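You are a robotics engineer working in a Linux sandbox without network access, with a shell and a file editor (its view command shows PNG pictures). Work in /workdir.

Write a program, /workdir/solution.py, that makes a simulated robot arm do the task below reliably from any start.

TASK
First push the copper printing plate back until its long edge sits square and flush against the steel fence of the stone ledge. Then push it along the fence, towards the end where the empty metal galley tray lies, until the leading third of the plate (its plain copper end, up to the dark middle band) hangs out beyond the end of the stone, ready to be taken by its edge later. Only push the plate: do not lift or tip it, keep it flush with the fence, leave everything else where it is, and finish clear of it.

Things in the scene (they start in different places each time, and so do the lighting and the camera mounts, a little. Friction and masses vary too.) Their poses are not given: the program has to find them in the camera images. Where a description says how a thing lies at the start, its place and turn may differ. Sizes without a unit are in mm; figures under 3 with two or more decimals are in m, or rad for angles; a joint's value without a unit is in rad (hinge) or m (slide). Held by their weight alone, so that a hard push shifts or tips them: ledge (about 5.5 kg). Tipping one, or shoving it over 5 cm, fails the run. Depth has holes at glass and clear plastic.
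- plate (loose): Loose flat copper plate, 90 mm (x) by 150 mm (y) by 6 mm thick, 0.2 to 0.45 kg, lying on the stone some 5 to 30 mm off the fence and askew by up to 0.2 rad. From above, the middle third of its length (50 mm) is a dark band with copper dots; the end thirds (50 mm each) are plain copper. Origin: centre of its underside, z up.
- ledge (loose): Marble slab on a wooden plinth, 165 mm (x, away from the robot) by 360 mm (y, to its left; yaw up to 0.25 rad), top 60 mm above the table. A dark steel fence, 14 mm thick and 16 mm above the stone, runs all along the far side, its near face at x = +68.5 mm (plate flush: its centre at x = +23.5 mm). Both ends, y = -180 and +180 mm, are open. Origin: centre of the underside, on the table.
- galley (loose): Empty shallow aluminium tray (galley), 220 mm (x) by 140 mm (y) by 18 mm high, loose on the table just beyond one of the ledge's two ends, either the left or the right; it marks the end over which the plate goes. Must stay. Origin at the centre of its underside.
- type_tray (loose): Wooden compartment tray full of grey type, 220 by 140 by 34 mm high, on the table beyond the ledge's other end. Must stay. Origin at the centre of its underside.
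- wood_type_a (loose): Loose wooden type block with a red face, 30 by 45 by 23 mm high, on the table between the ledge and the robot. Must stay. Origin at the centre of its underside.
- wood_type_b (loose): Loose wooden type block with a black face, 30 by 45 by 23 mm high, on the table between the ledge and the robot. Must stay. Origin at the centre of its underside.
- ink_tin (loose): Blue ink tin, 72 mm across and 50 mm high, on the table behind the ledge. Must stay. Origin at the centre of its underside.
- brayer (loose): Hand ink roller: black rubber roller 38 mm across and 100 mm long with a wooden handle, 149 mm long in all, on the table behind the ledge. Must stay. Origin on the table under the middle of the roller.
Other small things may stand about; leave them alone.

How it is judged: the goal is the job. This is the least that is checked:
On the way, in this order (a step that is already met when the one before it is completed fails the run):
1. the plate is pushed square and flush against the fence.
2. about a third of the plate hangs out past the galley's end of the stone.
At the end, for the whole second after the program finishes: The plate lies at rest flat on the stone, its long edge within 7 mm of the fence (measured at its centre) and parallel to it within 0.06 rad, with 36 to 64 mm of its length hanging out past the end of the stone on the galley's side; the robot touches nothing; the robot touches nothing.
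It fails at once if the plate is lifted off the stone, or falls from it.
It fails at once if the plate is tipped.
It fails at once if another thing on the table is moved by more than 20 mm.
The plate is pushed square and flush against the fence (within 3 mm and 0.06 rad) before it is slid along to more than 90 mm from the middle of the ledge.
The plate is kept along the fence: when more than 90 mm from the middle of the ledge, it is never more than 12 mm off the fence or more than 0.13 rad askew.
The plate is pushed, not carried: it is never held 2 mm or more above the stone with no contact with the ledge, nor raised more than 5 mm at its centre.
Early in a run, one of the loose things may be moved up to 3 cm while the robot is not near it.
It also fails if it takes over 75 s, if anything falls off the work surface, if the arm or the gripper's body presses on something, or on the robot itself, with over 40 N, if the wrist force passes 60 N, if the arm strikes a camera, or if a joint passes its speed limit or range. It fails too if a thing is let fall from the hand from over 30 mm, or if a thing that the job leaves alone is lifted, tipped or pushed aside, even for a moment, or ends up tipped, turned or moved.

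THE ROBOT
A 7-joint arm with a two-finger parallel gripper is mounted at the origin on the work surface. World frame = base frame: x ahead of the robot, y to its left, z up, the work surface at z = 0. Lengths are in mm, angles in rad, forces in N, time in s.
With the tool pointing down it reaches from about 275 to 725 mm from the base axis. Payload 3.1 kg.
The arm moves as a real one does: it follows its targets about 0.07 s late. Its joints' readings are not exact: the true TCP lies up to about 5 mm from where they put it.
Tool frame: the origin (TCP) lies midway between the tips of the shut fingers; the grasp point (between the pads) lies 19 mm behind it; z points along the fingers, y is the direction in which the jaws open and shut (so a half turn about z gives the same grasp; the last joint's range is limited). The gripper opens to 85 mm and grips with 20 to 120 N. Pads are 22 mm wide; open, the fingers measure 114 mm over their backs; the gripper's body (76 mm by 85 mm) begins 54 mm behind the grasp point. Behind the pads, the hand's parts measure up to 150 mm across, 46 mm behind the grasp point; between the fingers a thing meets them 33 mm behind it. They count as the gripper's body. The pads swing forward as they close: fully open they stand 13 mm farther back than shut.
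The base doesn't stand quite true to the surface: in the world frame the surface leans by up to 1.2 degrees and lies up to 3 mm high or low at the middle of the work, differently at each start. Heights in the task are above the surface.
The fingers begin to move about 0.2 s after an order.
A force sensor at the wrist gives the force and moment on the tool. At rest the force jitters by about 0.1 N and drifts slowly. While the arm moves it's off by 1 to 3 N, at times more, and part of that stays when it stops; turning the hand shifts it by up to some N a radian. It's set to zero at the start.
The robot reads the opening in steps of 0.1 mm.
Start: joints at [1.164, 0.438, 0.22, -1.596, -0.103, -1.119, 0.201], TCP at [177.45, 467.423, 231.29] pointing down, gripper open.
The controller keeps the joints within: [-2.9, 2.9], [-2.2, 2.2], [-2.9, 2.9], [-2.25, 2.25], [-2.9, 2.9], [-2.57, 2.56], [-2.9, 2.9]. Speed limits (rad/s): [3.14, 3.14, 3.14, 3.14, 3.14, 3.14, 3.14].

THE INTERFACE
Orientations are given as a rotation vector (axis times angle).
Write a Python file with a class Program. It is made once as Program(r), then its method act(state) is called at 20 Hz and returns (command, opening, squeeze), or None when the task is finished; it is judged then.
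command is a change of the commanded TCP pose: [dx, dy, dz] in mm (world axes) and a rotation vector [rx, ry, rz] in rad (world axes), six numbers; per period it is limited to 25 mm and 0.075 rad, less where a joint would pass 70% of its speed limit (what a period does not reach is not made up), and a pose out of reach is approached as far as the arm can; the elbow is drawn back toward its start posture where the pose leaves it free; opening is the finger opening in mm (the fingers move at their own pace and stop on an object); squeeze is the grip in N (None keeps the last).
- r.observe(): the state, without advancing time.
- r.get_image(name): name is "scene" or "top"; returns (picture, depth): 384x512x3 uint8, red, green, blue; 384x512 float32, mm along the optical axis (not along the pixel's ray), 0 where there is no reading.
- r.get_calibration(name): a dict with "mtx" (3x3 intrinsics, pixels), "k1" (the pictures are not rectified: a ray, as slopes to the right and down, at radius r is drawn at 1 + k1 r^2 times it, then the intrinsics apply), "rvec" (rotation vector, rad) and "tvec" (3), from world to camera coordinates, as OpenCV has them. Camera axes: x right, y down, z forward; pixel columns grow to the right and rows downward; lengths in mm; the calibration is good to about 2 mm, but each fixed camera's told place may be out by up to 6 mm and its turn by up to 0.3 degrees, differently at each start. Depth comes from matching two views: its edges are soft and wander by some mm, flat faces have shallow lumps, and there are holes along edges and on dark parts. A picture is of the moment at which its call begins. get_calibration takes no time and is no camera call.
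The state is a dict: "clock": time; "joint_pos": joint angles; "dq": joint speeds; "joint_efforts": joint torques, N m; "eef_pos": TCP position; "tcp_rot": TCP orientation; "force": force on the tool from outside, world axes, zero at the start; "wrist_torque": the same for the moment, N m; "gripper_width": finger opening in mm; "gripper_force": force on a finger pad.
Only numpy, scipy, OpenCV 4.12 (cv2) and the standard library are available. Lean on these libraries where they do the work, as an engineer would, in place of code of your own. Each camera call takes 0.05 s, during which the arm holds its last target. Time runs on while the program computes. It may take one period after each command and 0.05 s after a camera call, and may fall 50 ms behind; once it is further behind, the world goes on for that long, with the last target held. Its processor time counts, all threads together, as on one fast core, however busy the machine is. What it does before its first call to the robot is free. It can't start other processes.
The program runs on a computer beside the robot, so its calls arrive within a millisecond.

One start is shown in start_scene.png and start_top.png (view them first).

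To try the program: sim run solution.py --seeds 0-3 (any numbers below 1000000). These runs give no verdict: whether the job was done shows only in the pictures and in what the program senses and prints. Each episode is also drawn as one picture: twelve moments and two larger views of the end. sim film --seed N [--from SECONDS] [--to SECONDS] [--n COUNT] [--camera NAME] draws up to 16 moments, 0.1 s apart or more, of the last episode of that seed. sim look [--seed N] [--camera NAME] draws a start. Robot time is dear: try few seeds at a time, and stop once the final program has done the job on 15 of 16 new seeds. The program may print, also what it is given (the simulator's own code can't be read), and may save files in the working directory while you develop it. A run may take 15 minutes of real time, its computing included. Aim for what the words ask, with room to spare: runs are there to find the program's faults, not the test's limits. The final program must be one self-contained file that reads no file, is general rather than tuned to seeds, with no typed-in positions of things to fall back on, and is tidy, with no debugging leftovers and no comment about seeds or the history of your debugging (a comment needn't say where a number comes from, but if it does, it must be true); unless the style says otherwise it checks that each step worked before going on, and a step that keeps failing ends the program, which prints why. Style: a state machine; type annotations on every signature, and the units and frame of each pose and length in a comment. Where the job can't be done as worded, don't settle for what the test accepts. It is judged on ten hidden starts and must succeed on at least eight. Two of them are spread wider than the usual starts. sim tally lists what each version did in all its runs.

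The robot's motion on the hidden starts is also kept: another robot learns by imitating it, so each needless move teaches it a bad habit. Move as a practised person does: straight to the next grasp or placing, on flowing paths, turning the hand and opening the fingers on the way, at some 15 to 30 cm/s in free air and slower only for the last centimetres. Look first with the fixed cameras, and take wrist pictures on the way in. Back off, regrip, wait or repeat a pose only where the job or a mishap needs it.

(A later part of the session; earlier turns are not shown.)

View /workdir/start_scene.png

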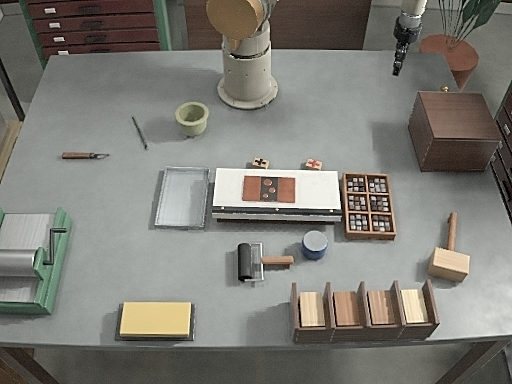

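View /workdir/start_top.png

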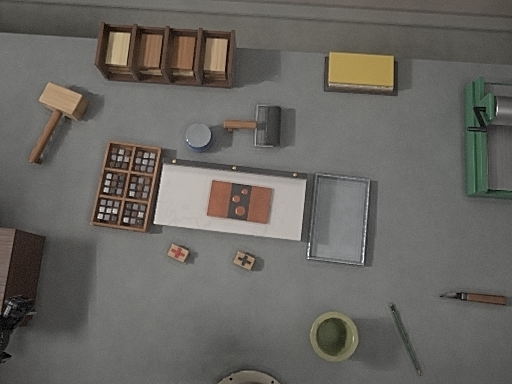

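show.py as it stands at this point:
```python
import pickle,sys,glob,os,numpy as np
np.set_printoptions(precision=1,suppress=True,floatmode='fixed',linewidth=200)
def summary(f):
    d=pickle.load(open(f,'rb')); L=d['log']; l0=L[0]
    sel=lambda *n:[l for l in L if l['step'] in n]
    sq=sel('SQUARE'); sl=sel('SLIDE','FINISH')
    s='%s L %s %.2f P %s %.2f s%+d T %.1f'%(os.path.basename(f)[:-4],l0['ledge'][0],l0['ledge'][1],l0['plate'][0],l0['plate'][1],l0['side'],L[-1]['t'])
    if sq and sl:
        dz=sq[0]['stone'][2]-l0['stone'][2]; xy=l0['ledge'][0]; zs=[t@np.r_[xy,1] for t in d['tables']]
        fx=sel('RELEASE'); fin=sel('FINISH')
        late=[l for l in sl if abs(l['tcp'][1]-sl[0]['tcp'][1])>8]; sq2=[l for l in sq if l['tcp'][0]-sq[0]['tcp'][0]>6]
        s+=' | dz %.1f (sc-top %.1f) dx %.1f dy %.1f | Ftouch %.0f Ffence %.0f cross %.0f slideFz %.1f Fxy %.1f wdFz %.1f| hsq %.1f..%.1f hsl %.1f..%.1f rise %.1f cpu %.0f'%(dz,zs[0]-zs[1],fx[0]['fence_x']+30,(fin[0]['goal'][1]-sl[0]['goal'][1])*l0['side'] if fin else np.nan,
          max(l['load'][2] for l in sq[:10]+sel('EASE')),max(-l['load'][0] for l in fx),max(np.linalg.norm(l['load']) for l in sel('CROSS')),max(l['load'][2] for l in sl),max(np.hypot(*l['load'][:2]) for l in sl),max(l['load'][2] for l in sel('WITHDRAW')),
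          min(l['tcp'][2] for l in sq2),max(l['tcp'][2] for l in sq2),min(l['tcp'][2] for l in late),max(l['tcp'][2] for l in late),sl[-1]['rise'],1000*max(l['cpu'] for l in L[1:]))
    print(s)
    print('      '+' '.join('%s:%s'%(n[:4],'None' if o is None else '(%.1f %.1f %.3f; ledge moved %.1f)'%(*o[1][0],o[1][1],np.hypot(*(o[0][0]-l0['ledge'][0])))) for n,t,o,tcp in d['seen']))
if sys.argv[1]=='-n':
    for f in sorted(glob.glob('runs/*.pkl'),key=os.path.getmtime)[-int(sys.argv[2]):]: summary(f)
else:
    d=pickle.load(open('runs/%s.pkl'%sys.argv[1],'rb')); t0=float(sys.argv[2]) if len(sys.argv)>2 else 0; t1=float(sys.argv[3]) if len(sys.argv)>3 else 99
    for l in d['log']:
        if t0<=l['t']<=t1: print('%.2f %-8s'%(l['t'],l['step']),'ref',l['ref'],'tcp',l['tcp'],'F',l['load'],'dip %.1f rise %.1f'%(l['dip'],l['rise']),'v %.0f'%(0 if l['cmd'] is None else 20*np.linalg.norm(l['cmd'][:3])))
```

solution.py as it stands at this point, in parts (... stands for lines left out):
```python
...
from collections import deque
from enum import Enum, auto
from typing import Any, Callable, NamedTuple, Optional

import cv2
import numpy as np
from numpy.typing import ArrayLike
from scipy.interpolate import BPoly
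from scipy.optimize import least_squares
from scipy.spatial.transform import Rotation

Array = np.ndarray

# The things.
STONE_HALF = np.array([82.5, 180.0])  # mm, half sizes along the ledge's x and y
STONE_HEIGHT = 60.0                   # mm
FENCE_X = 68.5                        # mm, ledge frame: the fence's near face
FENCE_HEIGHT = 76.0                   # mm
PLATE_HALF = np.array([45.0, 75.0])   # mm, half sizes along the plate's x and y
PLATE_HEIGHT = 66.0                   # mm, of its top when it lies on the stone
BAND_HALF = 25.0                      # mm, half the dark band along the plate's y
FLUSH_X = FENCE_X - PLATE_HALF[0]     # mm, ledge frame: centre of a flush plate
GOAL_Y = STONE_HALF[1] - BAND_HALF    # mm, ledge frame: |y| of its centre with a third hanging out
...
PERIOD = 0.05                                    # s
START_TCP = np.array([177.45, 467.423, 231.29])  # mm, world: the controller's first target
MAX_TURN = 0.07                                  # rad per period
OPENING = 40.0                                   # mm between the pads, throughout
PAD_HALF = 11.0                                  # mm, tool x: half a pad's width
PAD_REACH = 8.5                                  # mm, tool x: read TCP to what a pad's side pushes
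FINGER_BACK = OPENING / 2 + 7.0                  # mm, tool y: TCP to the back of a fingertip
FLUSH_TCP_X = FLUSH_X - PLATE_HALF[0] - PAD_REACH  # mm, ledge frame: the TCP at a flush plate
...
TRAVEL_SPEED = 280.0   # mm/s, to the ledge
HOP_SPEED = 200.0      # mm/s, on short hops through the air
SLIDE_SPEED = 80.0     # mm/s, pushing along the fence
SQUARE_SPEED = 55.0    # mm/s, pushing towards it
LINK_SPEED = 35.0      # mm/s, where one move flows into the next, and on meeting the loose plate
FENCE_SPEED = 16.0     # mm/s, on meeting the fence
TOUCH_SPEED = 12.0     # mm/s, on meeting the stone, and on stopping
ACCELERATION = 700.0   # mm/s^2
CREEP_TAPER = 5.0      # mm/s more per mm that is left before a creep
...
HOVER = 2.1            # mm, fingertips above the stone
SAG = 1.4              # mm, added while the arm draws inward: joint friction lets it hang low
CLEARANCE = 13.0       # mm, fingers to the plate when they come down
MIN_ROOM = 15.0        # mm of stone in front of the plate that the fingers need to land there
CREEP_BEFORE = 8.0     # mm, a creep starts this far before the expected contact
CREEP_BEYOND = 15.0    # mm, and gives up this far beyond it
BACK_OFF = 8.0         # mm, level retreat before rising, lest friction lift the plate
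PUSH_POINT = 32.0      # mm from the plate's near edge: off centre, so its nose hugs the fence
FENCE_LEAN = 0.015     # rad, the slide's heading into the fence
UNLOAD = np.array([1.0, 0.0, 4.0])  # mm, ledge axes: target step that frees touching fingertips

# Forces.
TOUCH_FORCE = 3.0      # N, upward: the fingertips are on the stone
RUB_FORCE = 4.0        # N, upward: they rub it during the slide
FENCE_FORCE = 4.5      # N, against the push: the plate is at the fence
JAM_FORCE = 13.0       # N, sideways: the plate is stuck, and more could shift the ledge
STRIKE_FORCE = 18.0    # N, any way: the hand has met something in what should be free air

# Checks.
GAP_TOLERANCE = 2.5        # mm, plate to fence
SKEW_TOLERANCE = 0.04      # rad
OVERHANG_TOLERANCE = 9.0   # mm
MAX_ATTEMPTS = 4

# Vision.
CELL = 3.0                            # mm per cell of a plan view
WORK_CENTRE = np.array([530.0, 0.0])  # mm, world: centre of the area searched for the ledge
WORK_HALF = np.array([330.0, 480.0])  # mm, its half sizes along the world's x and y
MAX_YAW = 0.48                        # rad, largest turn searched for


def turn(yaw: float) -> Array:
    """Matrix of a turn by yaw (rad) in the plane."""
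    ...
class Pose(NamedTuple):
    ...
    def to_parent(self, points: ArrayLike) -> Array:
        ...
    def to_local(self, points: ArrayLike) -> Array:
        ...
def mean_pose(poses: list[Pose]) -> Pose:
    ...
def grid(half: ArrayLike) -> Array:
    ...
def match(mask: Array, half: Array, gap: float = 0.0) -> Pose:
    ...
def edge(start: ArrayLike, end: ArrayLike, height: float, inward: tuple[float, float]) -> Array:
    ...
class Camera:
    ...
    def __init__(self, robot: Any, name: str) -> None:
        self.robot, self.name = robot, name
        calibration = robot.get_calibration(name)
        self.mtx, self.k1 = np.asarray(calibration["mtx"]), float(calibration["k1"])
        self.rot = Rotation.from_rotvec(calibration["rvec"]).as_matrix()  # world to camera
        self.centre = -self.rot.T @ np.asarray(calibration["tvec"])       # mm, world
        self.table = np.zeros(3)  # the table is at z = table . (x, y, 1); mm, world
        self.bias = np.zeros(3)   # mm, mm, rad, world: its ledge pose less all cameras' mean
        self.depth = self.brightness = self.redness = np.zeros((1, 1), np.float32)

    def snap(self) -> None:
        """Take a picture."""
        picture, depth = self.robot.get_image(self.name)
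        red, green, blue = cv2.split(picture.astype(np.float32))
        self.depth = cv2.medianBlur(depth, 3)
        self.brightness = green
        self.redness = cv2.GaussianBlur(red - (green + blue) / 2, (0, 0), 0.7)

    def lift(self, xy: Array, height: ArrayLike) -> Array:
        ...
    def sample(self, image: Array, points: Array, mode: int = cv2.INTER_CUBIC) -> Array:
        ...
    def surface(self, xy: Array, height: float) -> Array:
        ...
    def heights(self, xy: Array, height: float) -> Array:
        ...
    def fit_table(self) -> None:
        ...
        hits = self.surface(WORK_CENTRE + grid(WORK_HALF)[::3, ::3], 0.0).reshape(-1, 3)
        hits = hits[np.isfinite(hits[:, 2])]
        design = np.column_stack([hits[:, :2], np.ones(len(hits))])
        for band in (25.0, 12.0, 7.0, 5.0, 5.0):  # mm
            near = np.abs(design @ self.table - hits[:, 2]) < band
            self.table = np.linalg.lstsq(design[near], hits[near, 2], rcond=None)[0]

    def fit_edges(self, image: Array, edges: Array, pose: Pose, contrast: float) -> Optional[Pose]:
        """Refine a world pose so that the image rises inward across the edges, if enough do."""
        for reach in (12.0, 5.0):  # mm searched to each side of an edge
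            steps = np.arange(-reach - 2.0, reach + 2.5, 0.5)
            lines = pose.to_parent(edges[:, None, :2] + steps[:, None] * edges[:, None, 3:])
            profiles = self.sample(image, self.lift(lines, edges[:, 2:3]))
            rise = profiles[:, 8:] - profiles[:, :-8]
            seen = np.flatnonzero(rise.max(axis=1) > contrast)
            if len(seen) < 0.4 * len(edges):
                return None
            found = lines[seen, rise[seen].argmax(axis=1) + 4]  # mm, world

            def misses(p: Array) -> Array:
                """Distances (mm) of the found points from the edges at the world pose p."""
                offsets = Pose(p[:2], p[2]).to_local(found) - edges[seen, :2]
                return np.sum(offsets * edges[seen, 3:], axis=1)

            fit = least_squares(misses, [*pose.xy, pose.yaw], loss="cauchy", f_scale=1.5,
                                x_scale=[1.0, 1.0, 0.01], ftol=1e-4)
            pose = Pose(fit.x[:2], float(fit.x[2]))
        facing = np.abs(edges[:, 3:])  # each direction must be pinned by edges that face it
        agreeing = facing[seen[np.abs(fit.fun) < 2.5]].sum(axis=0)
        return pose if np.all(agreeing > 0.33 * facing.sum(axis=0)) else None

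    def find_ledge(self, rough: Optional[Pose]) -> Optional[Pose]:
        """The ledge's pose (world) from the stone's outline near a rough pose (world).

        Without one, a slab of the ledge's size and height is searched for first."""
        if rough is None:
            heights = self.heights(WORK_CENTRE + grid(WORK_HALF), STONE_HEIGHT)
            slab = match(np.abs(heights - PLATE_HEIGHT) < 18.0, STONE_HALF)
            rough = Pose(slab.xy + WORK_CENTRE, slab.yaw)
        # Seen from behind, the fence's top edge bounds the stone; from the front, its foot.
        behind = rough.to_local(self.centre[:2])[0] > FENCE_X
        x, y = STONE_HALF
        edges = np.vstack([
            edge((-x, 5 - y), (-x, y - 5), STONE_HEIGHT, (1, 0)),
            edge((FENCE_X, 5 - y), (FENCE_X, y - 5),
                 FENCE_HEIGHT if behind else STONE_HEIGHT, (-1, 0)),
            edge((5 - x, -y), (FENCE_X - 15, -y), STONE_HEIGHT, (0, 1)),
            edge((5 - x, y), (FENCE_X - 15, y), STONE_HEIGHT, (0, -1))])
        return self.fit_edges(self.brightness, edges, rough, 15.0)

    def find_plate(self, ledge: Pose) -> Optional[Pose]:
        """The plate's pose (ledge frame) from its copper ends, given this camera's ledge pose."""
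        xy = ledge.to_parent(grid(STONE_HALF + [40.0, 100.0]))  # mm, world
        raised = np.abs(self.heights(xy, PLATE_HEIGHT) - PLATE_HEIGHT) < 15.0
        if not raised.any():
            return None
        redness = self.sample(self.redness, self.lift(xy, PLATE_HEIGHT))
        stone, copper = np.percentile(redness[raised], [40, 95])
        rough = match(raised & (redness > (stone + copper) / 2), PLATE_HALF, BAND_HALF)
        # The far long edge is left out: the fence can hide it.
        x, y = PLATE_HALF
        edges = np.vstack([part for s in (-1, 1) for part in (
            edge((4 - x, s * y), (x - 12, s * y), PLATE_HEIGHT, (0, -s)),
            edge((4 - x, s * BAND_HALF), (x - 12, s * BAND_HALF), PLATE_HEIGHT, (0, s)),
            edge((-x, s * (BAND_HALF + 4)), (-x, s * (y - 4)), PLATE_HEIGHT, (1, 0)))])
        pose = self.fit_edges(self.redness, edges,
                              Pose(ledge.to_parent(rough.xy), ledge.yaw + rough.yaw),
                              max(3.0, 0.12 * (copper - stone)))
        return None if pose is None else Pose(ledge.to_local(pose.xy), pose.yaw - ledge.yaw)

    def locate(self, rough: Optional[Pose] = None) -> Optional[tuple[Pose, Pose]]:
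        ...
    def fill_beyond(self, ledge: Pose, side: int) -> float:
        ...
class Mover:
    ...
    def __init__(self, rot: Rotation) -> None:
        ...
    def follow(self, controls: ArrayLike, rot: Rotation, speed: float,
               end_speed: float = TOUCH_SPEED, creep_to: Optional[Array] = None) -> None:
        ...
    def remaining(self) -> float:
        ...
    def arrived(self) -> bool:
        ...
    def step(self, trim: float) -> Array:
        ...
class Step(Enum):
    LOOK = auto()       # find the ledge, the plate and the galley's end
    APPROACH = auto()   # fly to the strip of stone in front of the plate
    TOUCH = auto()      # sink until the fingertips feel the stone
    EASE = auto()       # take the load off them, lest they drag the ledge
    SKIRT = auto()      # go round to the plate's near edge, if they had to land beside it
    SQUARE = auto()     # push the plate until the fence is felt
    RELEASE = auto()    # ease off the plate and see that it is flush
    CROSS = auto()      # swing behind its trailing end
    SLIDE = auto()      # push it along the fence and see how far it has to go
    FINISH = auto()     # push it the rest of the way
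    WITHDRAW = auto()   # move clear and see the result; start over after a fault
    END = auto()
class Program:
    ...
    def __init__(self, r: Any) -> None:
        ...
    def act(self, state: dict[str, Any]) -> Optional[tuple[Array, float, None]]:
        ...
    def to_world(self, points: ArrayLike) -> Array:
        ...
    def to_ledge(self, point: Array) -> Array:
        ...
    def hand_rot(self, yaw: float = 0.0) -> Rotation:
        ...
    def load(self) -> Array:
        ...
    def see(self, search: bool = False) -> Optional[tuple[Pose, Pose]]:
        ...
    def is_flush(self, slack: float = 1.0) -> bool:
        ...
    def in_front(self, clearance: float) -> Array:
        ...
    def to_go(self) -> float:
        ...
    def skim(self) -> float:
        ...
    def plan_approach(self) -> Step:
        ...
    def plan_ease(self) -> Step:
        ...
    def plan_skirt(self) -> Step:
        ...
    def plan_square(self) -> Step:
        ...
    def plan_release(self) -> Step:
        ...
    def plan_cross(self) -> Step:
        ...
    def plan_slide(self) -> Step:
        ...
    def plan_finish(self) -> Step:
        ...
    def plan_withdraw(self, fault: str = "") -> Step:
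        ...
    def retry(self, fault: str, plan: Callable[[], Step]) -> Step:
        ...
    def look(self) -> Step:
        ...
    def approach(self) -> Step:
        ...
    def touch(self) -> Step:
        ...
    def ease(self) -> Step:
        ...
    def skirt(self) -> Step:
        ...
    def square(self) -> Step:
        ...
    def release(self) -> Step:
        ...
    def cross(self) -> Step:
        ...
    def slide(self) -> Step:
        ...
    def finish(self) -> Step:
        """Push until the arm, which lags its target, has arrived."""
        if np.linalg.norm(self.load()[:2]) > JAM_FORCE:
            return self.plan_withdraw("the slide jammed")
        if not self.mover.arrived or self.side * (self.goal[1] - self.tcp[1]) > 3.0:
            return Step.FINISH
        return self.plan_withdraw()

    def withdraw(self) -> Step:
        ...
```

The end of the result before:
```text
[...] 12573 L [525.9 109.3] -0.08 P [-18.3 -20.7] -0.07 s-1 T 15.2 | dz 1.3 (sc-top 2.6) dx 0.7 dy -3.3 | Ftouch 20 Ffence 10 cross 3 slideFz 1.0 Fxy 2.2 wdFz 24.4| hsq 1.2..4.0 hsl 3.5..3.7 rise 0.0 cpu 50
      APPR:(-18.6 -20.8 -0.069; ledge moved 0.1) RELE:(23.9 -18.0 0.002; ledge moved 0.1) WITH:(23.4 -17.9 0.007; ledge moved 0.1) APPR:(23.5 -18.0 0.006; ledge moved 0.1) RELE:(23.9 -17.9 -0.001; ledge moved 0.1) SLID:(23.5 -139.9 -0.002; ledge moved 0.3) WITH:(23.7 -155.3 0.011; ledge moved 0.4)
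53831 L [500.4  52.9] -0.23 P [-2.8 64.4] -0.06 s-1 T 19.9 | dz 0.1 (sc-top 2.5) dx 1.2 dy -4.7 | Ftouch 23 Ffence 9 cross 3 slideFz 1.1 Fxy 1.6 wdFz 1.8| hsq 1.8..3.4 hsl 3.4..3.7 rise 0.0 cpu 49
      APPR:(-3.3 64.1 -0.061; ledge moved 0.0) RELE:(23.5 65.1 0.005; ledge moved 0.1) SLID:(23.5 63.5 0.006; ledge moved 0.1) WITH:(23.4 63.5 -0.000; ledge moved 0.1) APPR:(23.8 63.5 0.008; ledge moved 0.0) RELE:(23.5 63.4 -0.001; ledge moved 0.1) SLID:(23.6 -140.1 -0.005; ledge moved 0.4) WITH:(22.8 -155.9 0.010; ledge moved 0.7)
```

```bash
cd /workdir; python3 - <<'E'
s=open('solution.py').read()
def rep(a,b,n=1):
    global s
    assert s.count(a)==n,(s.count(a),a); s=s.replace(a,b)
rep("STONE_HALF + [40.0, 100.0]","STONE_HALF + [60.0, 100.0]")
rep('''        """Push until the arm, which lags its target, has arrived."""
        if np.linalg.norm(self.load()[:2]) > JAM_FORCE:
            return self.plan_withdraw("the slide jammed")
        if not self.mover.arrived or self.side * (self.goal[1] - self.tcp[1]) > 3.0:
            return Step.FINISH
        return self.plan_withdraw()
''','''        """Push on to the goal."""
        if np.linalg.norm(self.load()[:2]) > JAM_FORCE:
            return self.plan_withdraw("the slide jammed")
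        return self.plan_withdraw() if self.mover.arrived else Step.FINISH
''')
open('solution.py','w').write(s)
E
cat > stress.py <<'E'
import pickle,glob,numpy as np,cv2,collections
from solution import *
rng=np.random.default_rng(0)
def alt(im,k):
    f=im.astype(float)
    if k=='dark': f*=0.45
    if k=='bright': f*=1.45
    if k=='warm': f*=[1.15,1,0.8]
    if k=='cool': f*=[0.82,1,1.15]
    if k=='pale': g=f.mean(-1,keepdims=True); f=g+(f-g)*0.4
    if k!='same': f+=rng.normal(0,3,f.shape)
    return np.clip(f,0,255).astype('u1')
res=collections.defaultdict(list)
for fn in glob.glob('runs/*.pkl'):
  d=pickle.load(open(fn,'rb'))
  class Rb:
    def get_calibration(s,n): return d['cal'][n]
    def get_image(s,n): return s.im
  r=Rb(); L=Pose(*d['log'][-1]['ledge'])
  for n,step,t,im in d['pics']:
    i=int(n!='scene'); c=Camera(r,n); c.table=d['tables'][i]; ref=None
    for k in ('same','dark','bright','warm','cool','pale'):
        r.im=(alt(im[0],k),im[1]); c.snap(); o=c.locate(None if step in('LOOK','APPROACH') else Pose(L.xy+d['bias'][i][:2],L.yaw+d['bias'][i][2]))
        if k=='same': ref=o
        res[k].append([np.nan]*4 if o is None or ref is None else [np.hypot(*(o[0].xy-ref[0].xy)),*abs(o[1].xy-ref[1].xy),abs(o[1].yaw-ref[1].yaw)])
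        if o is None: print('miss',fn,n,step,k)
for k,v in res.items(): v=np.array(v); print(k,len(v),'missed',np.isnan(v[:,0]).sum(),'max ledge,px,py,yaw',np.nanmax(v,0).round(3),'p95',np.nanpercentile(v,95,axis=0).round(3))
E
python3 stress.py; awk 'length>100{print FILENAME": "FNR}' solution.py; sed -n '/^class Mover/,$p' solution.py
```

```text
miss runs/29543.pkl scene RELEASE dark
miss runs/35138.pkl scene RELEASE pale
same 95 missed 0 max ledge,px,py,yaw [0. 0. 0. 0.] p95 [0. 0. 0. 0.]
dark 95 missed 1 max ledge,px,py,yaw [0.283 6.491 1.213 0.064] p95 [0.174 3.168 0.958 0.04 ]
bright 95 missed 0 max ledge,px,py,yaw [1.011 3.852 3.527 0.07 ] p95 [0.537 1.753 1.711 0.018]
warm 95 missed 0 max ledge,px,py,yaw [ 0.141 11.661  1.989  0.059] p95 [0.081 8.155 1.041 0.03 ]
cool 95 missed 0 max ledge,px,py,yaw [0.132 4.505 3.971 0.117] p95 [0.094 1.815 3.39  0.018]
pale 95 missed 1 max ledge,px,py,yaw [0.135 7.279 1.534 0.078] p95 [0.089 3.445 1.129 0.041]
class Mover:
    """Leads the commanded TCP pose along smooth paths, keeping its speed from one to the next."""

    def __init__(self, rot: Rotation) -> None:
        self.point = START_TCP.copy()       # mm, world: the present point of the path
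        self.commanded = START_TCP.copy()   # mm, world: the sum of all commands
        self.commanded_rot = rot            # world
        self.speed = 0.0                    # mm/s
        self.follow([self.point], rot, 0.0)

    def follow(self, controls: ArrayLike, rot: Rotation, speed: float,
               end_speed: float = TOUCH_SPEED, creep_to: Optional[Array] = None) -> None:
        """Start a Bezier curve through control points (mm, world), turning to rot (world).

        Speeds are in mm/s. A straight creep to creep_to (mm, world) may follow the curve."""
        curve = BPoly(np.vstack([self.point, controls])[:, None], [0.0, 1.0])
        u = np.linspace(0.0, 1.0, 300)
        self.points, velocity = curve(u), curve(u, 1)
        if creep_to is not None:
            self.points = np.vstack([self.points, creep_to])
        steps = np.linalg.norm(np.diff(self.points, axis=0), axis=1)
        self.lengths = np.concatenate([[0.0], np.cumsum(steps + 1e-9)])  # mm along the path
        self.curve_lengths = self.lengths[:len(u)]
        left = self.curve_lengths[-1] - self.curve_lengths

        bend = np.linalg.norm(np.cross(velocity, curve(u, 2)), axis=1) + 1e-9
        radius = np.linalg.norm(velocity, axis=1) ** 3 / bend  # mm
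        limits = np.minimum(speed, np.maximum(np.sqrt(ACCELERATION * radius), LINK_SPEED))
        if creep_to is not None:
            limits = np.minimum(limits, end_speed + CREEP_TAPER * left)
        limits[-1] = end_speed
        braking = np.minimum.accumulate((limits ** 2 - 2 * ACCELERATION * left)[::-1])[::-1]
        self.limits = np.sqrt(np.maximum(braking + 2 * ACCELERATION * left, end_speed ** 2 / 4))

        self.travelled = 0.0  # mm
        self.start_rot = self.commanded_rot
        self.turn = (rot * self.start_rot.inv()).as_rotvec()  # rad, world

    @property
    def remaining(self) -> float:
        """Length (mm) of the path that is left."""
        return float(self.lengths[-1] - self.travelled)

    @property
    def arrived(self) -> bool:
        """Whether the path ends within the next period."""
        return self.remaining <= self.speed * PERIOD / 2

    def step(self, trim: float) -> Array:
        """The next period's command (mm and rad, world), trim (mm) above the path."""
        ahead = self.travelled + self.speed * PERIOD / 2
        self.speed = min(self.speed + ACCELERATION * PERIOD,
                         float(np.interp(ahead, self.curve_lengths, self.limits)))
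        self.travelled = min(self.travelled + self.speed * PERIOD, self.lengths[-1])
        self.point = np.array([np.interp(self.travelled, self.lengths, c) for c in self.points.T])
        shift = self.point + [0.0, 0.0, trim] - self.commanded
        self.commanded = self.commanded + shift

        u = min(1.0, self.travelled / (0.9 * self.curve_lengths[-1]))
        rot = Rotation.from_rotvec(u * u * (3 - 2 * u) * self.turn) * self.start_rot
        twist = (rot * self.commanded_rot.inv()).as_rotvec()
        twist *= MAX_TURN / max(MAX_TURN, np.linalg.norm(twist))
        self.commanded_rot = Rotation.from_rotvec(twist) * self.commanded_rot
        return np.concatenate([shift, twist])


class Step(Enum):
    LOOK = auto()       # find the ledge, the plate and the galley's end
    APPROACH = auto()   # fly to the strip of stone in front of the plate
    TOUCH = auto()      # sink until the fingertips feel the stone
    EASE = auto()       # take the load off them, lest they drag the ledge
    SKIRT = auto()      # go round to the plate's near edge, if they had to land beside it
    SQUARE = auto()     # push the plate until the fence is felt
    RELEASE = auto()    # ease off the plate and see that it is flush
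    CROSS = auto()      # swing behind its trailing end
    SLIDE = auto()      # push it along the fence and see how far it has to go
    FINISH = auto()     # push it the rest of the way
    WITHDRAW = auto()   # move clear and see the result; start over after a fault
    END = auto()


class Program:
    """The state machine. Each step's method runs once a period and returns the next step."""

    def __init__(self, r: Any) -> None:
        self.cameras = [Camera(r, "scene"), Camera(r, "top")]  # the arm hides less from the first
        self.mover = Mover(Rotation.from_rotvec(r.observe()["tcp_rot"]))
        self.step = Step.LOOK
        self.steps: dict[Step, Callable[[], Step]] = {
            Step.LOOK: self.look, Step.APPROACH: self.approach, Step.TOUCH: self.touch,
            Step.EASE: self.ease, Step.SKIRT: self.skirt, Step.SQUARE: self.square,
            Step.RELEASE: self.release, Step.CROSS: self.cross, Step.SLIDE: self.slide,
            Step.FINISH: self.finish, Step.WITHDRAW: self.withdraw}
        self.attempts = 1
        self.fault = ""

        self.ledge = Pose(np.zeros(2), 0.0)  # world
        self.plate = Pose(np.zeros(2), 0.0)  # ledge frame
        self.side = 1                        # sign of the ledge's y at the galley's end
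        self.stone = np.zeros(3)    # the TCP touches the stone at z = stone . (x, y, 1); mm, world
        self.beside = False         # whether the fingers land beside the plate, not in front
        self.fence_x = 0.0          # mm, ledge frame: the TCP's x when the plate met the fence
        self.goal = np.zeros(3)     # mm, ledge frame: the TCP at the end of the slide
        self.rise = 0.0             # mm, world z: lift after the fingertips have rubbed the stone

        self.tcp = np.zeros(3)      # mm, ledge frame
        self.forces: deque[Array] = deque(maxlen=8)  # N, world: the latest readings
        self.tare = np.zeros(3)     # N, world: the reading with nothing touched

    def act(self, state: dict[str, Any]) -> Optional[tuple[Array, float, None]]:
        """One period: the change of the TCP's pose (mm, rad, world) and the opening (mm)."""
        self.tcp = self.to_ledge(state["eef_pos"])
        self.forces.append(np.asarray(state["force"]))
        self.step = self.steps[self.step]()
        if self.step is Step.END:
            return None
        return self.mover.step(self.skim()), OPENING, None

    # Frames and senses.

    def to_world(self, points: ArrayLike) -> Array:
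        """TCP positions (mm) from the ledge frame into the world frame."""
        points = np.asarray(points)
        xy = self.ledge.to_parent(points[..., :2])
        z = xy @ self.stone[:2] + self.stone[2] + points[..., 2]
        return np.concatenate([xy, z[..., None]], axis=-1)

    def to_ledge(self, point: Array) -> Array:
        """A TCP position (mm) from the world frame into the ledge frame."""
        z = point[2] - point[:2] @ self.stone[:2] - self.stone[2]
        return np.append(self.ledge.to_local(point[:2]), z)

    def hand_rot(self, yaw: float = 0.0) -> Rotation:
        """The tool (world) upright on the stone, its jaws yaw (rad) off the fence's direction."""
        lean = Rotation.from_rotvec([self.stone[1], -self.stone[0], 0.0])
        return lean * Rotation.from_euler("xz", [np.pi, self.ledge.yaw + yaw])

    def load(self) -> Array:
        """The force on the fingers (N, ledge axes)."""
        force = self.forces[-1] - self.tare
        return np.append(force[:2] @ turn(self.ledge.yaw), force[2])

    def see(self, search: bool = False) -> Optional[tuple[Pose, Pose]]:
        """The ledge's pose (world) and the plate's (ledge frame) from a new picture.

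        Unless it is to be searched for, the ledge is taken to be about where it was."""
        for camera in self.cameras:
            camera.snap()
            known = Pose(self.ledge.xy + camera.bias[:2], self.ledge.yaw + camera.bias[2])
            seen = camera.locate(None if search else known)
            if seen is not None:
                ledge, plate = seen
                return Pose(ledge.xy - camera.bias[:2], ledge.yaw - camera.bias[2]), plate
        return None

    def is_flush(self, slack: float = 1.0) -> bool:
        """Whether the plate, as last seen, is at the fence within slack times the tolerances."""
        return bool(FLUSH_X - self.plate.xy[0] < slack * GAP_TOLERANCE
                    and abs(self.plate.yaw) < slack * SKEW_TOLERANCE)

    def in_front(self, clearance: float) -> Array:
        """The TCP (mm, ledge frame) with the pads a clearance (mm) off the plate's near edge."""
        return self.plate.to_parent([-PLATE_HALF[0] - PAD_REACH - clearance, 0.0])

    def to_go(self) -> float:
        """How far (mm, along the fence) the plate, as last seen, has yet to slide."""
        return float(GOAL_Y - self.side * self.plate.xy[1])

    def skim(self) -> float:
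        """Trim (mm, world z) that keeps the fingertips off the stone behind the plate."""
        sliding = self.step in (Step.CROSS, Step.SLIDE, Step.FINISH)
        if sliding and self.load()[2] > RUB_FORCE:
            self.rise = min(self.rise + 0.7, 2.0)
        else:
            self.rise *= 0.95
        # The arm draws inward until the hand is level with the base, along the ledge.
        base_y, hand_y = self.ledge.to_local([[0.0, 0.0], self.mover.point[:2]])[:, 1]  # mm
        inward = np.clip(self.side * (base_y - hand_y) / 60.0, 0.0, 1.0)
        return float(self.rise + (SAG * inward if sliding else 0.0))

    # Plans. Each starts a move and returns the step that watches over it.

    def plan_approach(self) -> Step:
        """Come down in line with the plate, between its near edge and the stone's.

        If that strip is too narrow, or after a fault, land on the open stone beside the plate."""
        skew = abs(self.plate.yaw)
        room = STONE_HALF[0] + self.plate.xy[0] - PLATE_HALF[0] + FINGER_BACK * skew  # mm
        self.beside = room < MIN_ROOM or self.attempts > 1
        if self.beside:
            away = PLATE_HALF[1] + PLATE_HALF[0] * skew + FINGER_BACK + CLEARANCE  # mm
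            spot = [-STONE_HALF[0] / 2, self.plate.xy[1] - np.copysign(away, self.plate.xy[1])]
        else:
            spot = self.in_front(min(room / 2, CLEARANCE))  # mm, ledge frame
        z = self.to_ledge(self.mover.point)[2]
        self.mover.follow(self.to_world([[*spot, z], [*spot, CREEP_BEFORE]]),
                          self.hand_rot(self.plate.yaw), TRAVEL_SPEED,
                          creep_to=self.to_world([*spot, -CREEP_BEYOND]))
        return Step.APPROACH

    def plan_ease(self) -> Step:
        """Step the target up, enough to overcome the joints' friction, and creep on upward."""
        self.mover.point = self.to_world(self.tcp + UNLOAD)
        self.mover.follow(self.to_world([self.tcp + 3 * UNLOAD]), self.mover.commanded_rot,
                          TOUCH_SPEED)
        return Step.EASE

    def plan_skirt(self) -> Step:
        """Arc round the plate's corner and level out in front of its near edge."""
        from_x, from_y, _ = self.to_ledge(self.mover.point)
        x, y = self.in_front(1.5 * CLEARANCE)
        controls = [[from_x, from_y, 30.0],  # mm, ledge frame
                    [x - 20.0, from_y, 30.0],
                    [x - 12.0, y, 40.0],
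                    [x - 8.0, y, HOVER],
                    [x, y, HOVER]]
        self.mover.follow(self.to_world(controls), self.mover.commanded_rot, HOP_SPEED, LINK_SPEED)
        return Step.SKIRT

    def plan_square(self) -> Step:
        """Push to the fence while turning square to it, never towards an end of the stone."""
        y = min(self.plate.to_parent([-PLATE_HALF[0], 0.0])[1], self.plate.xy[1], key=abs)
        start = self.to_ledge(self.mover.point)
        self.mover.point = self.to_world([*start[:2], HOVER])
        slow_x = max(FLUSH_TCP_X - CREEP_BEFORE, start[0] + 5.0)
        self.mover.follow(self.to_world([[slow_x, y, HOVER]]), self.hand_rot(), SQUARE_SPEED,
                          FENCE_SPEED, self.to_world([FLUSH_TCP_X + CREEP_BEYOND, y, HOVER]))
        self.plate = Pose(np.array([FLUSH_X, y]), 0.0)
        return Step.SQUARE

    def plan_release(self) -> Step:
        """Draw back from the plate's near edge."""
        self.fence_x = float(self.tcp[0])
        self.mover.point = self.to_world([self.fence_x - 1.0, self.tcp[1], HOVER])
        self.mover.follow(self.to_world([[self.fence_x - BACK_OFF, self.tcp[1], HOVER + 2.0]]),
                          self.hand_rot(), SQUARE_SPEED, LINK_SPEED)
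        return Step.RELEASE

    def plan_cross(self) -> Step:
        """Arc over the plate's corner, level out behind its trailing end and meet it gently."""
        s = self.side
        from_x, from_y, _ = self.to_ledge(self.mover.point)
        x = self.fence_x + PAD_HALF + PUSH_POINT
        y = self.plate.xy[1] - s * (PLATE_HALF[1] + FINGER_BACK + CLEARANCE)
        controls = [[from_x - 6.0, from_y - s * 10.0, 28.0],  # mm, ledge frame
                    [from_x, (from_y + y) / 2, 32.0],
                    [x, y - s * 12.0, 45.0],
                    [x, y - s * 8.0, HOVER],
                    [x, y, HOVER]]
        self.mover.follow(self.to_world(controls), self.hand_rot(), HOP_SPEED, LINK_SPEED,
                          self.to_world([x, y + s * (CLEARANCE + CREEP_BEFORE), HOVER]))
        travel = CLEARANCE + self.to_go()  # mm
        self.goal = np.array([x + FENCE_LEAN * travel, y + s * travel, HOVER])
        return Step.CROSS

    def plan_slide(self) -> Step:
        """Push along the fence, slowing down short of the goal for a look."""
        left = self.side * (self.goal[1] - self.to_ledge(self.mover.point)[1])  # mm
        short = self.goal - [0.0, self.side * np.clip(left, 0.0, CREEP_BEYOND), 0.0]
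        self.mover.follow(self.to_world([short]), self.hand_rot(), SLIDE_SPEED, LINK_SPEED)
        return Step.SLIDE

    def plan_finish(self) -> Step:
        """Push the last stretch."""
        self.mover.follow(self.to_world([self.goal]), self.hand_rot(), LINK_SPEED)
        return Step.FINISH

    def plan_withdraw(self, fault: str = "") -> Step:
        """Back off against the last push's direction, then rise clear."""
        self.fault = fault
        along = self.step in (Step.SLIDE, Step.FINISH)
        back = np.array([0.0, -self.side, 0.0] if along else [-1.0, 0.0, 0.0])  # ledge frame
        start = self.to_ledge(self.mover.point)
        if self.step in (Step.APPROACH, Step.EASE, Step.SKIRT, Step.CROSS):
            controls = [start + [0.0, 0.0, 70.0]]
        else:
            controls = [start + 1.5 * BACK_OFF * back, start + 3 * BACK_OFF * back,
                        start + 4 * BACK_OFF * back + [0.0, 0.0, 70.0]]
        self.mover.speed = 0.0
        self.mover.follow(self.to_world(controls), self.mover.commanded_rot, HOP_SPEED)
        return Step.WITHDRAW

    def retry(self, fault: str, plan: Callable[[], Step]) -> Step:
        """Try again with a plan, or give up."""
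        if self.attempts >= MAX_ATTEMPTS:
            print(f"Giving up after {self.attempts} attempts: {fault}.")
            return Step.END
        print(f"Trying again: {fault}.")
        self.attempts += 1
        return plan()

    # Steps.

    def look(self) -> Step:
        """Average both cameras' views; the galley is the lower thing beyond the ledge's ends."""
        views = []
        for camera in self.cameras:
            camera.snap()
            camera.fit_table()
            seen = camera.locate()
            if seen is not None:
                views.append((camera, *seen))
        if not views:
            return self.retry("the ledge and plate were not found", lambda: Step.LOOK)
        lower_left = np.nanmean([camera.fill_beyond(ledge, -1) - camera.fill_beyond(ledge, 1)
                                 for camera, ledge, _ in views])  # mm
        if not abs(lower_left) > 5.0:
            return self.retry("the galley's end could not be told", lambda: Step.LOOK)
        self.side = int(np.sign(lower_left))
        self.ledge = mean_pose([ledge for _, ledge, _ in views])
        self.plate = mean_pose([plate for _, _, plate in views])
        for camera, ledge, _ in views:
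            camera.bias = np.append(ledge.xy - self.ledge.xy, ledge.yaw - self.ledge.yaw)
        table = np.mean([camera.table for camera in self.cameras], axis=0)
        self.stone = table + [0.0, 0.0, STONE_HEIGHT]
        return self.plan_approach()

    def approach(self) -> Step:
        """Look again once near, in case the plate or the ledge has been moved meanwhile."""
        if np.linalg.norm(self.forces[-1] - np.median(self.forces, axis=0)) > STRIKE_FORCE:
            return self.plan_withdraw("the hand met something on its way")
        if self.mover.remaining > CREEP_BEYOND + 28.0:
            return Step.APPROACH
        seen = self.see(search=True)
        if seen is not None:
            ledge, plate = seen
            corners = PLATE_HALF * [[-1, -1], [-1, 1]]  # mm, plate frame
            moved = (ledge.to_parent(plate.to_parent(corners))
                     - self.ledge.to_parent(self.plate.to_parent(corners)))  # mm, world
            if max(np.abs(moved).max(), np.abs(ledge.xy - self.ledge.xy).max()) > 3.0:
                self.ledge, self.plate = seen
                self.mover.speed = min(self.mover.speed, LINK_SPEED)
                self.plan_approach()
        return Step.TOUCH

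    def touch(self) -> Step:
        """The first jump in the upward force gives the stone's level."""
        self.tare = np.median(self.forces, axis=0)
        if self.load()[2] > TOUCH_FORCE and self.tcp[2] < CREEP_BEYOND:
            self.stone[2] += self.tcp[2]
            self.tcp[2] = 0.0
            return self.plan_ease()
        if self.mover.arrived:
            return self.plan_withdraw("the fingers missed the stone")
        return Step.TOUCH

    def ease(self) -> Step:
        """Push only once the fingertips have left the stone."""
        if self.load()[2] < TOUCH_FORCE:
            return self.plan_skirt() if self.beside else self.plan_square()
        if self.mover.arrived:
            return self.plan_withdraw("the fingers did not come free")
        return Step.EASE

    def skirt(self) -> Step:
        """Flow into the push unless the fingers come down on something."""
        if np.linalg.norm(self.load()) > STRIKE_FORCE:
            return self.plan_withdraw("the fingers met something in front of the plate")
        return self.plan_square() if self.mover.arrived else Step.SKIRT

    def square(self) -> Step:
        """The fence is met when the push stiffens near where it should."""
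        resistance = -self.load()[0]  # N
        enough = FENCE_FORCE + self.attempts - 1.0  # N: each retry pushes a little harder
        if resistance > enough and self.tcp[0] > FLUSH_TCP_X - CREEP_BEYOND:
            return self.plan_release()
        if resistance > JAM_FORCE:
            return self.plan_withdraw("the push jammed short of the fence")
        if self.mover.arrived:
            return self.plan_withdraw("the fence was not felt")
        return Step.SQUARE

    def release(self) -> Step:
        """Go on only with a flush plate; if it is hidden, the felt fence stands for that."""
        if not self.mover.arrived:
            return Step.RELEASE
        seen = self.see()
        if seen is not None:
            self.plate = seen[1]
        if not self.is_flush():
            return self.plan_withdraw("the plate did not come flush")
        return self.plan_cross()

    def cross(self) -> Step:
        """Flow into the slide unless the fingers come down on something."""
        if np.linalg.norm(self.load()) > STRIKE_FORCE:
            return self.plan_withdraw("the fingers met something behind the plate")
        return self.plan_slide() if self.mover.arrived else Step.CROSS

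    def slide(self) -> Step:
        """Near the end, set the goal by where the plate is seen against the ledge."""
        if np.linalg.norm(self.load()[:2]) > JAM_FORCE:
            return self.plan_withdraw("the slide jammed")
        if not self.mover.arrived:
            return Step.SLIDE
        seen = self.see()
        if seen is None:
            return self.plan_finish()
        self.plate = seen[1]
        goal_y = self.tcp[1] + self.side * self.to_go()  # mm, ledge frame
        if abs(goal_y - self.goal[1]) > CREEP_BEYOND + 5.0:
            return self.plan_withdraw("the finger lost the plate")
        if not self.is_flush(slack=2.5):
            return self.plan_withdraw("the plate left the fence")
        self.goal[1] = goal_y
        return self.plan_finish()

    def finish(self) -> Step:
        """Push on to the goal."""
        if np.linalg.norm(self.load()[:2]) > JAM_FORCE:
            return self.plan_withdraw("the slide jammed")
        return self.plan_withdraw() if self.mover.arrived else Step.FINISH

    def withdraw(self) -> Step:
        """Once clear, judge the result from a new picture."""
        if not self.mover.arrived:
            return Step.WITHDRAW
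        seen = self.see()
        if seen is None:
            return self.retry("the plate could not be seen", lambda: Step.WITHDRAW)
        self.ledge, self.plate = seen
        overhang = GOAL_Y - self.to_go() + PLATE_HALF[1] - STONE_HALF[1]  # mm
        result = (f"the plate is {FLUSH_X - self.plate.xy[0]:.1f} mm off the fence, "
                  f"{self.plate.yaw:.3f} rad askew and hangs out by {overhang:.1f} mm")
        if self.to_go() < -OVERHANG_TOLERANCE:
            print(f"Stopping, as it is too far out to push again: {result}.")
            return Step.END
        if self.to_go() < OVERHANG_TOLERANCE and self.is_flush():
            print(f"Done: {result}.")
            return Step.END
        return self.retry(self.fault or result, self.plan_approach)
```

```bash
cd /workdir; python3 - <<'E'
s=open('solution.py').read()
def rep(a,b,n=1):
    global s
    assert s.count(a)==n,(s.count(a),a); s=s.replace(a,b)
rep("from scipy.optimize","from scipy.ndimage import gaussian_filter\nfrom scipy.optimize")
rep("""        self.depth = self.brightness = self.redness = np.zeros((1, 1), np.float32)
""","""        self.rgb = np.zeros((1, 1, 3), np.float32)
        self.depth = np.zeros((1, 1), np.float32)  # mm along the optical axis
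""")
rep("""        red, green, blue = cv2.split(picture.astype(np.float32))
        self.depth = cv2.medianBlur(depth, 3)
        self.brightness = green
        self.redness = cv2.GaussianBlur(red - (green + blue) / 2, (0, 0), 0.7)
""","""        self.rgb, self.depth = picture.astype(np.float32), cv2.medianBlur(depth, 3)
""")
a=s.index("    def fit_edges"); b=s.index("            def misses")
s=s[:a]+'''    def fit_edges(self, image: Array, edges: Array, pose: Pose, blur: float,
                  min_slope: float) -> Optional[Pose]:
        """Refine a world pose so that the image rises inward across the edges, if enough do.

        The image is smoothed over blur (mm) and must rise by min_slope (its units per mm)."""
        pitch = 0.5  # mm between the samples across an edge
        steps = np.arange(-20.0, 20.0 + pitch, pitch)
        for reach in (12.0, 5.0):  # mm searched to each side of an edge
            lines = pose.to_parent(edges[:, None, :2] + steps[:, None] * edges[:, None, 3:])
            profiles = self.sample(image, self.lift(lines, edges[:, 2:3]))
            slopes = gaussian_filter(profiles, (0.8, blur / pitch), order=(0, 1)) / pitch
            slopes[:, np.abs(steps) > reach] = 0.0
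            seen = np.flatnonzero(slopes.max(axis=1) > min_slope)
            if len(seen) < 0.4 * len(edges):
                return None
            found = lines[seen, slopes[seen].argmax(axis=1)]  # mm, world

'''+s[b:]
rep("self.fit_edges(self.brightness, edges, rough, 15.0)","self.fit_edges(self.rgb.mean(axis=2), edges, rough, 1.2, 3.0)")
rep("""        redness = self.sample(self.redness, self.lift(xy, PLATE_HEIGHT))
        stone, copper = np.percentile(redness[raised], [40, 95])
        rough = match(raised & (redness > (stone + copper) / 2), PLATE_HALF, BAND_HALF)
""","""        colours = self.sample(self.rgb, self.lift(xy, PLATE_HEIGHT))
        white = np.percentile(colours[raised], 65, axis=0) + 1.0  # the stone, in this light
        to_redness = (np.array([1.0, -0.5, -0.5]) / white).astype(np.float32)
        redness = colours @ to_redness
        copper = float(np.percentile(redness[raised], 95))
        rough = match(raised & (redness > copper / 2), PLATE_HALF, BAND_HALF)
""")
rep("""        pose = self.fit_edges(self.redness, edges,
                              Pose(ledge.to_parent(rough.xy), ledge.yaw + rough.yaw),
                              max(3.0, 0.12 * (copper - stone)))
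""","""        pose = self.fit_edges(self.rgb @ to_redness, edges,
                              Pose(ledge.to_parent(rough.xy), ledge.yaw + rough.yaw),
                              2.5, 0.03 * copper)
""")
rep("""        self.limits = np.sqrt(np.maximum(braking + 2 * ACCELERATION * left, end_speed ** 2 / 4))""","""        self.limits = np.sqrt(braking + 2 * ACCELERATION * left)  # mm/s along the curve""")
rep("self.follow([self.point], rot, 0.0)","self.follow([self.point], rot, TOUCH_SPEED)")
rep("""        bend = np.linalg""","""        # Slow down for bends, for the creep and for the end, braking in good time for each.
        bend = np.linalg""")
rep("left = self.curve_lengths[-1] - self.curve_lengths\n","left = self.curve_lengths[-1] - self.curve_lengths  # mm\n")
rep("        self.commanded_rot = rot            # world","        self.commanded_rot = rot            # world: the commanded orientation")
rep("""        self.start_rot = self.commanded_rot
""","""        self.start_rot = self.commanded_rot  # world
""")
rep("""        start = self.to_ledge(self.mover.point)
""","""        start = self.to_ledge(self.mover.point)  # mm, ledge frame
""",2)
rep('''never towards an end of the stone."""
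''','''never towards an end of the stone."""
        # All positions are in mm in the ledge frame.
''')
rep("""        start = self.to_ledge(self.mover.point)  # mm, ledge frame
        self.mover.point = self.to_world([*start[:2], HOVER])""","""        start = self.to_ledge(self.mover.point)
        self.mover.point = self.to_world([*start[:2], HOVER])""")
rep("        self.plate = Pose(np.array([FLUSH_X, y]), 0.0)\n","        self.plate = Pose(np.array([FLUSH_X, y]), 0.0)  # where the push should leave it\n")
rep("        from_x, from_y, _ = self.to_ledge(self.mover.point)\n","        from_x, from_y, _ = self.to_ledge(self.mover.point)  # mm, ledge frame, as are x and y\n",2)
rep("        z = self.to_ledge(self.mover.point)[2]\n","        z = self.to_ledge(self.mover.point)[2]  # mm, ledge frame\n")
rep("""            spot = [-STONE_HALF[0] / 2, self.plate.xy[1] - np.copysign(away, self.plate.xy[1])]
""","""            y = self.plate.xy[1] - np.copysign(away, self.plate.xy[1])  # mm, ledge frame
            spot = np.array([-STONE_HALF[0] / 2, y])
""")
rep("""        short = self.goal - [0.0, self.side * np.clip(left, 0.0, CREEP_BEYOND), 0.0]
""","""        short = self.goal - [0.0, self.side * np.clip(left, 0.0, LAST_STRETCH), 0.0]  # mm, ledge
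""")
rep("abs(goal_y - self.goal[1]) > CREEP_BEYOND + 5.0","abs(goal_y - self.goal[1]) > SLIP_TOLERANCE")
rep("self.mover.remaining > CREEP_BEYOND + 28.0","self.mover.remaining > CREEP_BEYOND + LOOK_AGAIN")
rep(".max()) > 3.0:",".max()) > SHIFT_TOLERANCE:")
rep("""OVERHANG_TOLERANCE = 9.0   # mm
""","""OVERHANG_TOLERANCE = 9.0   # mm
SHIFT_TOLERANCE = 3.0      # mm: a thing seen this far from where it was has been moved
SLIP_TOLERANCE = 20.0      # mm: a plate seen this far from the finger is not being pushed
LOOK_AGAIN = 28.0          # mm before the stone: the second look, on the way in
LAST_STRETCH = 15.0        # mm before the end of the slide: the look that sets its goal
""")
rep("""            controls = [start + [0.0, 0.0, 70.0]]""","""            controls = [start + [0.0, 0.0, PARK_HEIGHT]]""")
rep("back + [0.0, 0.0, 70.0]]","back + [0.0, 0.0, PARK_HEIGHT]]")
rep("PUSH_POINT = 32.0 ","PARK_HEIGHT = 70.0     # mm, the rise that follows it\nPUSH_POINT = 32.0 ")
rep("overhang = GOAL_Y - self.to_go() + PLATE_HALF[1] - STONE_HALF[1]","overhang = self.side * self.plate.xy[1] + PLATE_HALF[1] - STONE_HALF[1]")
open('solution.py','w').write(s)
s=open('stress.py').read()
s=s.replace("if k=='same': ref=o","if k=='same':\n            ref=o\n            if step=='RELEASE' and o: rel.append([o[1].xy[0]-23.5,o[1].yaw])\n            if step in('SLIDE','WITHDRAW') and o and abs(o[1].xy[1])>100: fin.append([o[1].xy[0]-23.5,o[1].yaw])").replace("res=coll","rel=[];fin=[];res=coll")
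s+="for v in (rel,fin): v=np.array(v); print(v.mean(0).round(3),v.std(0).round(3),v.min(0).round(3),v.max(0).round(3))\n"
open('stress.py','w').write(s)
E
python3 stress.py; awk 'length>100{print FILENAME": "FNR}' solution.py
```

```text
same 95 missed 0 max ledge,px,py,yaw [0. 0. 0. 0.] p95 [0. 0. 0. 0.]
dark 95 missed 0 max ledge,px,py,yaw [0.301 4.101 1.418 0.058] p95 [0.121 2.956 0.979 0.035]
bright 95 missed 0 max ledge,px,py,yaw [0.88  3.628 3.694 0.081] p95 [0.538 1.108 1.57  0.013]
warm 95 missed 0 max ledge,px,py,yaw [0.246 2.503 0.801 0.031] p95 [0.108 1.456 0.534 0.019]
cool 95 missed 0 max ledge,px,py,yaw [0.11  2.889 0.745 0.056] p95 [0.074 1.569 0.553 0.025]
pale 95 missed 0 max ledge,px,py,yaw [0.1   5.194 1.993 0.051] p95 [0.043 2.699 1.162 0.036]
[0.124 0.001] [0.439 0.003] [-0.501 -0.006] [1.088 0.005]
[-0.02   0.003] [0.662 0.008] [-1.237 -0.017] [1.909 0.017]
```

```bash
cd /workdir; python3 - <<'E'
s=open('solution.py').read()
a="self.fit_edges(self.rgb @ to_redness, edges,"
assert a in s
s=s.replace(a,"self.fit_edges(cv2.GaussianBlur(self.rgb @ to_redness, (0, 0), 0.8), edges,")
open('solution.py','w').write(s)
E
python3 stress.py; python3 -m pyflakes solution.py 2>&1 | head; sim run solution.py --seeds 100-107 | grep -v -e drawn -e printed: | cut -c1-200; ls -t pics | head -8
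```

```text
miss runs/53831.pkl scene WITHDRAW bright
miss runs/35138.pkl scene SLIDE cool
miss runs/41058.pkl scene SLIDE dark
same 95 missed 0 max ledge,px,py,yaw [0. 0. 0. 0.] p95 [0. 0. 0. 0.]
dark 95 missed 1 max ledge,px,py,yaw [0.301 4.042 1.318 0.053] p95 [0.122 2.032 0.723 0.026]
bright 95 missed 1 max ledge,px,py,yaw [0.88  1.401 3.977 0.072] p95 [0.539 1.119 1.245 0.013]
warm 95 missed 0 max ledge,px,py,yaw [0.246 1.492 0.638 0.017] p95 [0.108 0.85  0.375 0.012]
cool 95 missed 1 max ledge,px,py,yaw [0.11  1.602 0.469 0.038] p95 [0.074 0.938 0.371 0.014]
pale 95 missed 0 max ledge,px,py,yaw [0.1   7.189 1.138 0.053] p95 [0.043 2.567 0.868 0.035]
[0.201 0.001] [0.447 0.003] [-0.624 -0.007] [1.182 0.004]
[0.068 0.003] [0.631 0.008] [-0.954 -0.021] [1.777 0.016]
seed 100: ran (12.15 s)
  peaks (forces smoothed over 0.04 s; joint_speed as a share of its limit): {'wrist_N': 15.23, 'joint_speed': 0.28}
    Done: the plate is -1.1 mm off the fence, -0.018 rad askew and hangs out by 50.8 mm.
seed 101: ran (12.05 s)
  peaks (forces smoothed over 0.04 s; joint_speed as a share of its limit): {'wrist_N': 17.66, 'joint_speed': 0.28}
    Done: the plate is -0.9 mm off the fence, 0.009 rad askew and hangs out by 50.3 mm.
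seed 102: ran (11.85 s)
  peaks (forces smoothed over 0.04 s; joint_speed as a share of its limit): {'wrist_N': 14.71, 'joint_speed': 0.26}
    Done: the plate is -0.5 mm off the fence, 0.003 rad askew and hangs out by 50.0 mm.
seed 103: ran (11.75 s)
  peaks (forces smoothed over 0.04 s; joint_speed as a share of its limit): {'wrist_N': 23.95, 'joint_speed': 0.27}
    Done: the plate is -0.3 mm off the fence, 0.007 rad askew and hangs out by 50.5 mm.
seed 104: ran (11.4 s)
  peaks (forces smoothed over 0.04 s; joint_speed as a share of its limit): {'wrist_N': 17.48, 'joint_speed': 0.24}
    Done: the plate is -0.2 mm off the fence, 0.004 rad askew and hangs out by 50.5 mm.
seed 105: ran (11.65 s)
  peaks (forces smoothed over 0.04 s; joint_speed as a share of its limit): {'wrist_N': 16.67, 'joint_speed': 0.27}
    Done: the plate is 0.2 mm off the fence, 0.002 rad askew and hangs out by 50.9 mm.
seed 106: ran (12.75 s)
  peaks (forces smoothed over 0.04 s; joint_speed as a share of its limit): {'wrist_N': 19.4, 'joint_speed': 0.27}
    Done: the plate is -0.8 mm off the fence, -0.001 rad askew and hangs out by 50.1 mm.
seed 107: ran (10.7 s)
  peaks (forces smoothed over 0.04 s; joint_speed as a share of its limit): {'wrist_N': 15.12, 'joint_speed': 0.22}
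    Done: the plate is 0.2 mm off the fence, 0.006 rad askew and hangs out by 50.6 mm.
8 run
film_43_107.png
film_43_106.png
film_43_105.png
film_43_104.png
film_43_103.png
film_43_102.png
film_43_101.png
film_43_100.png
```

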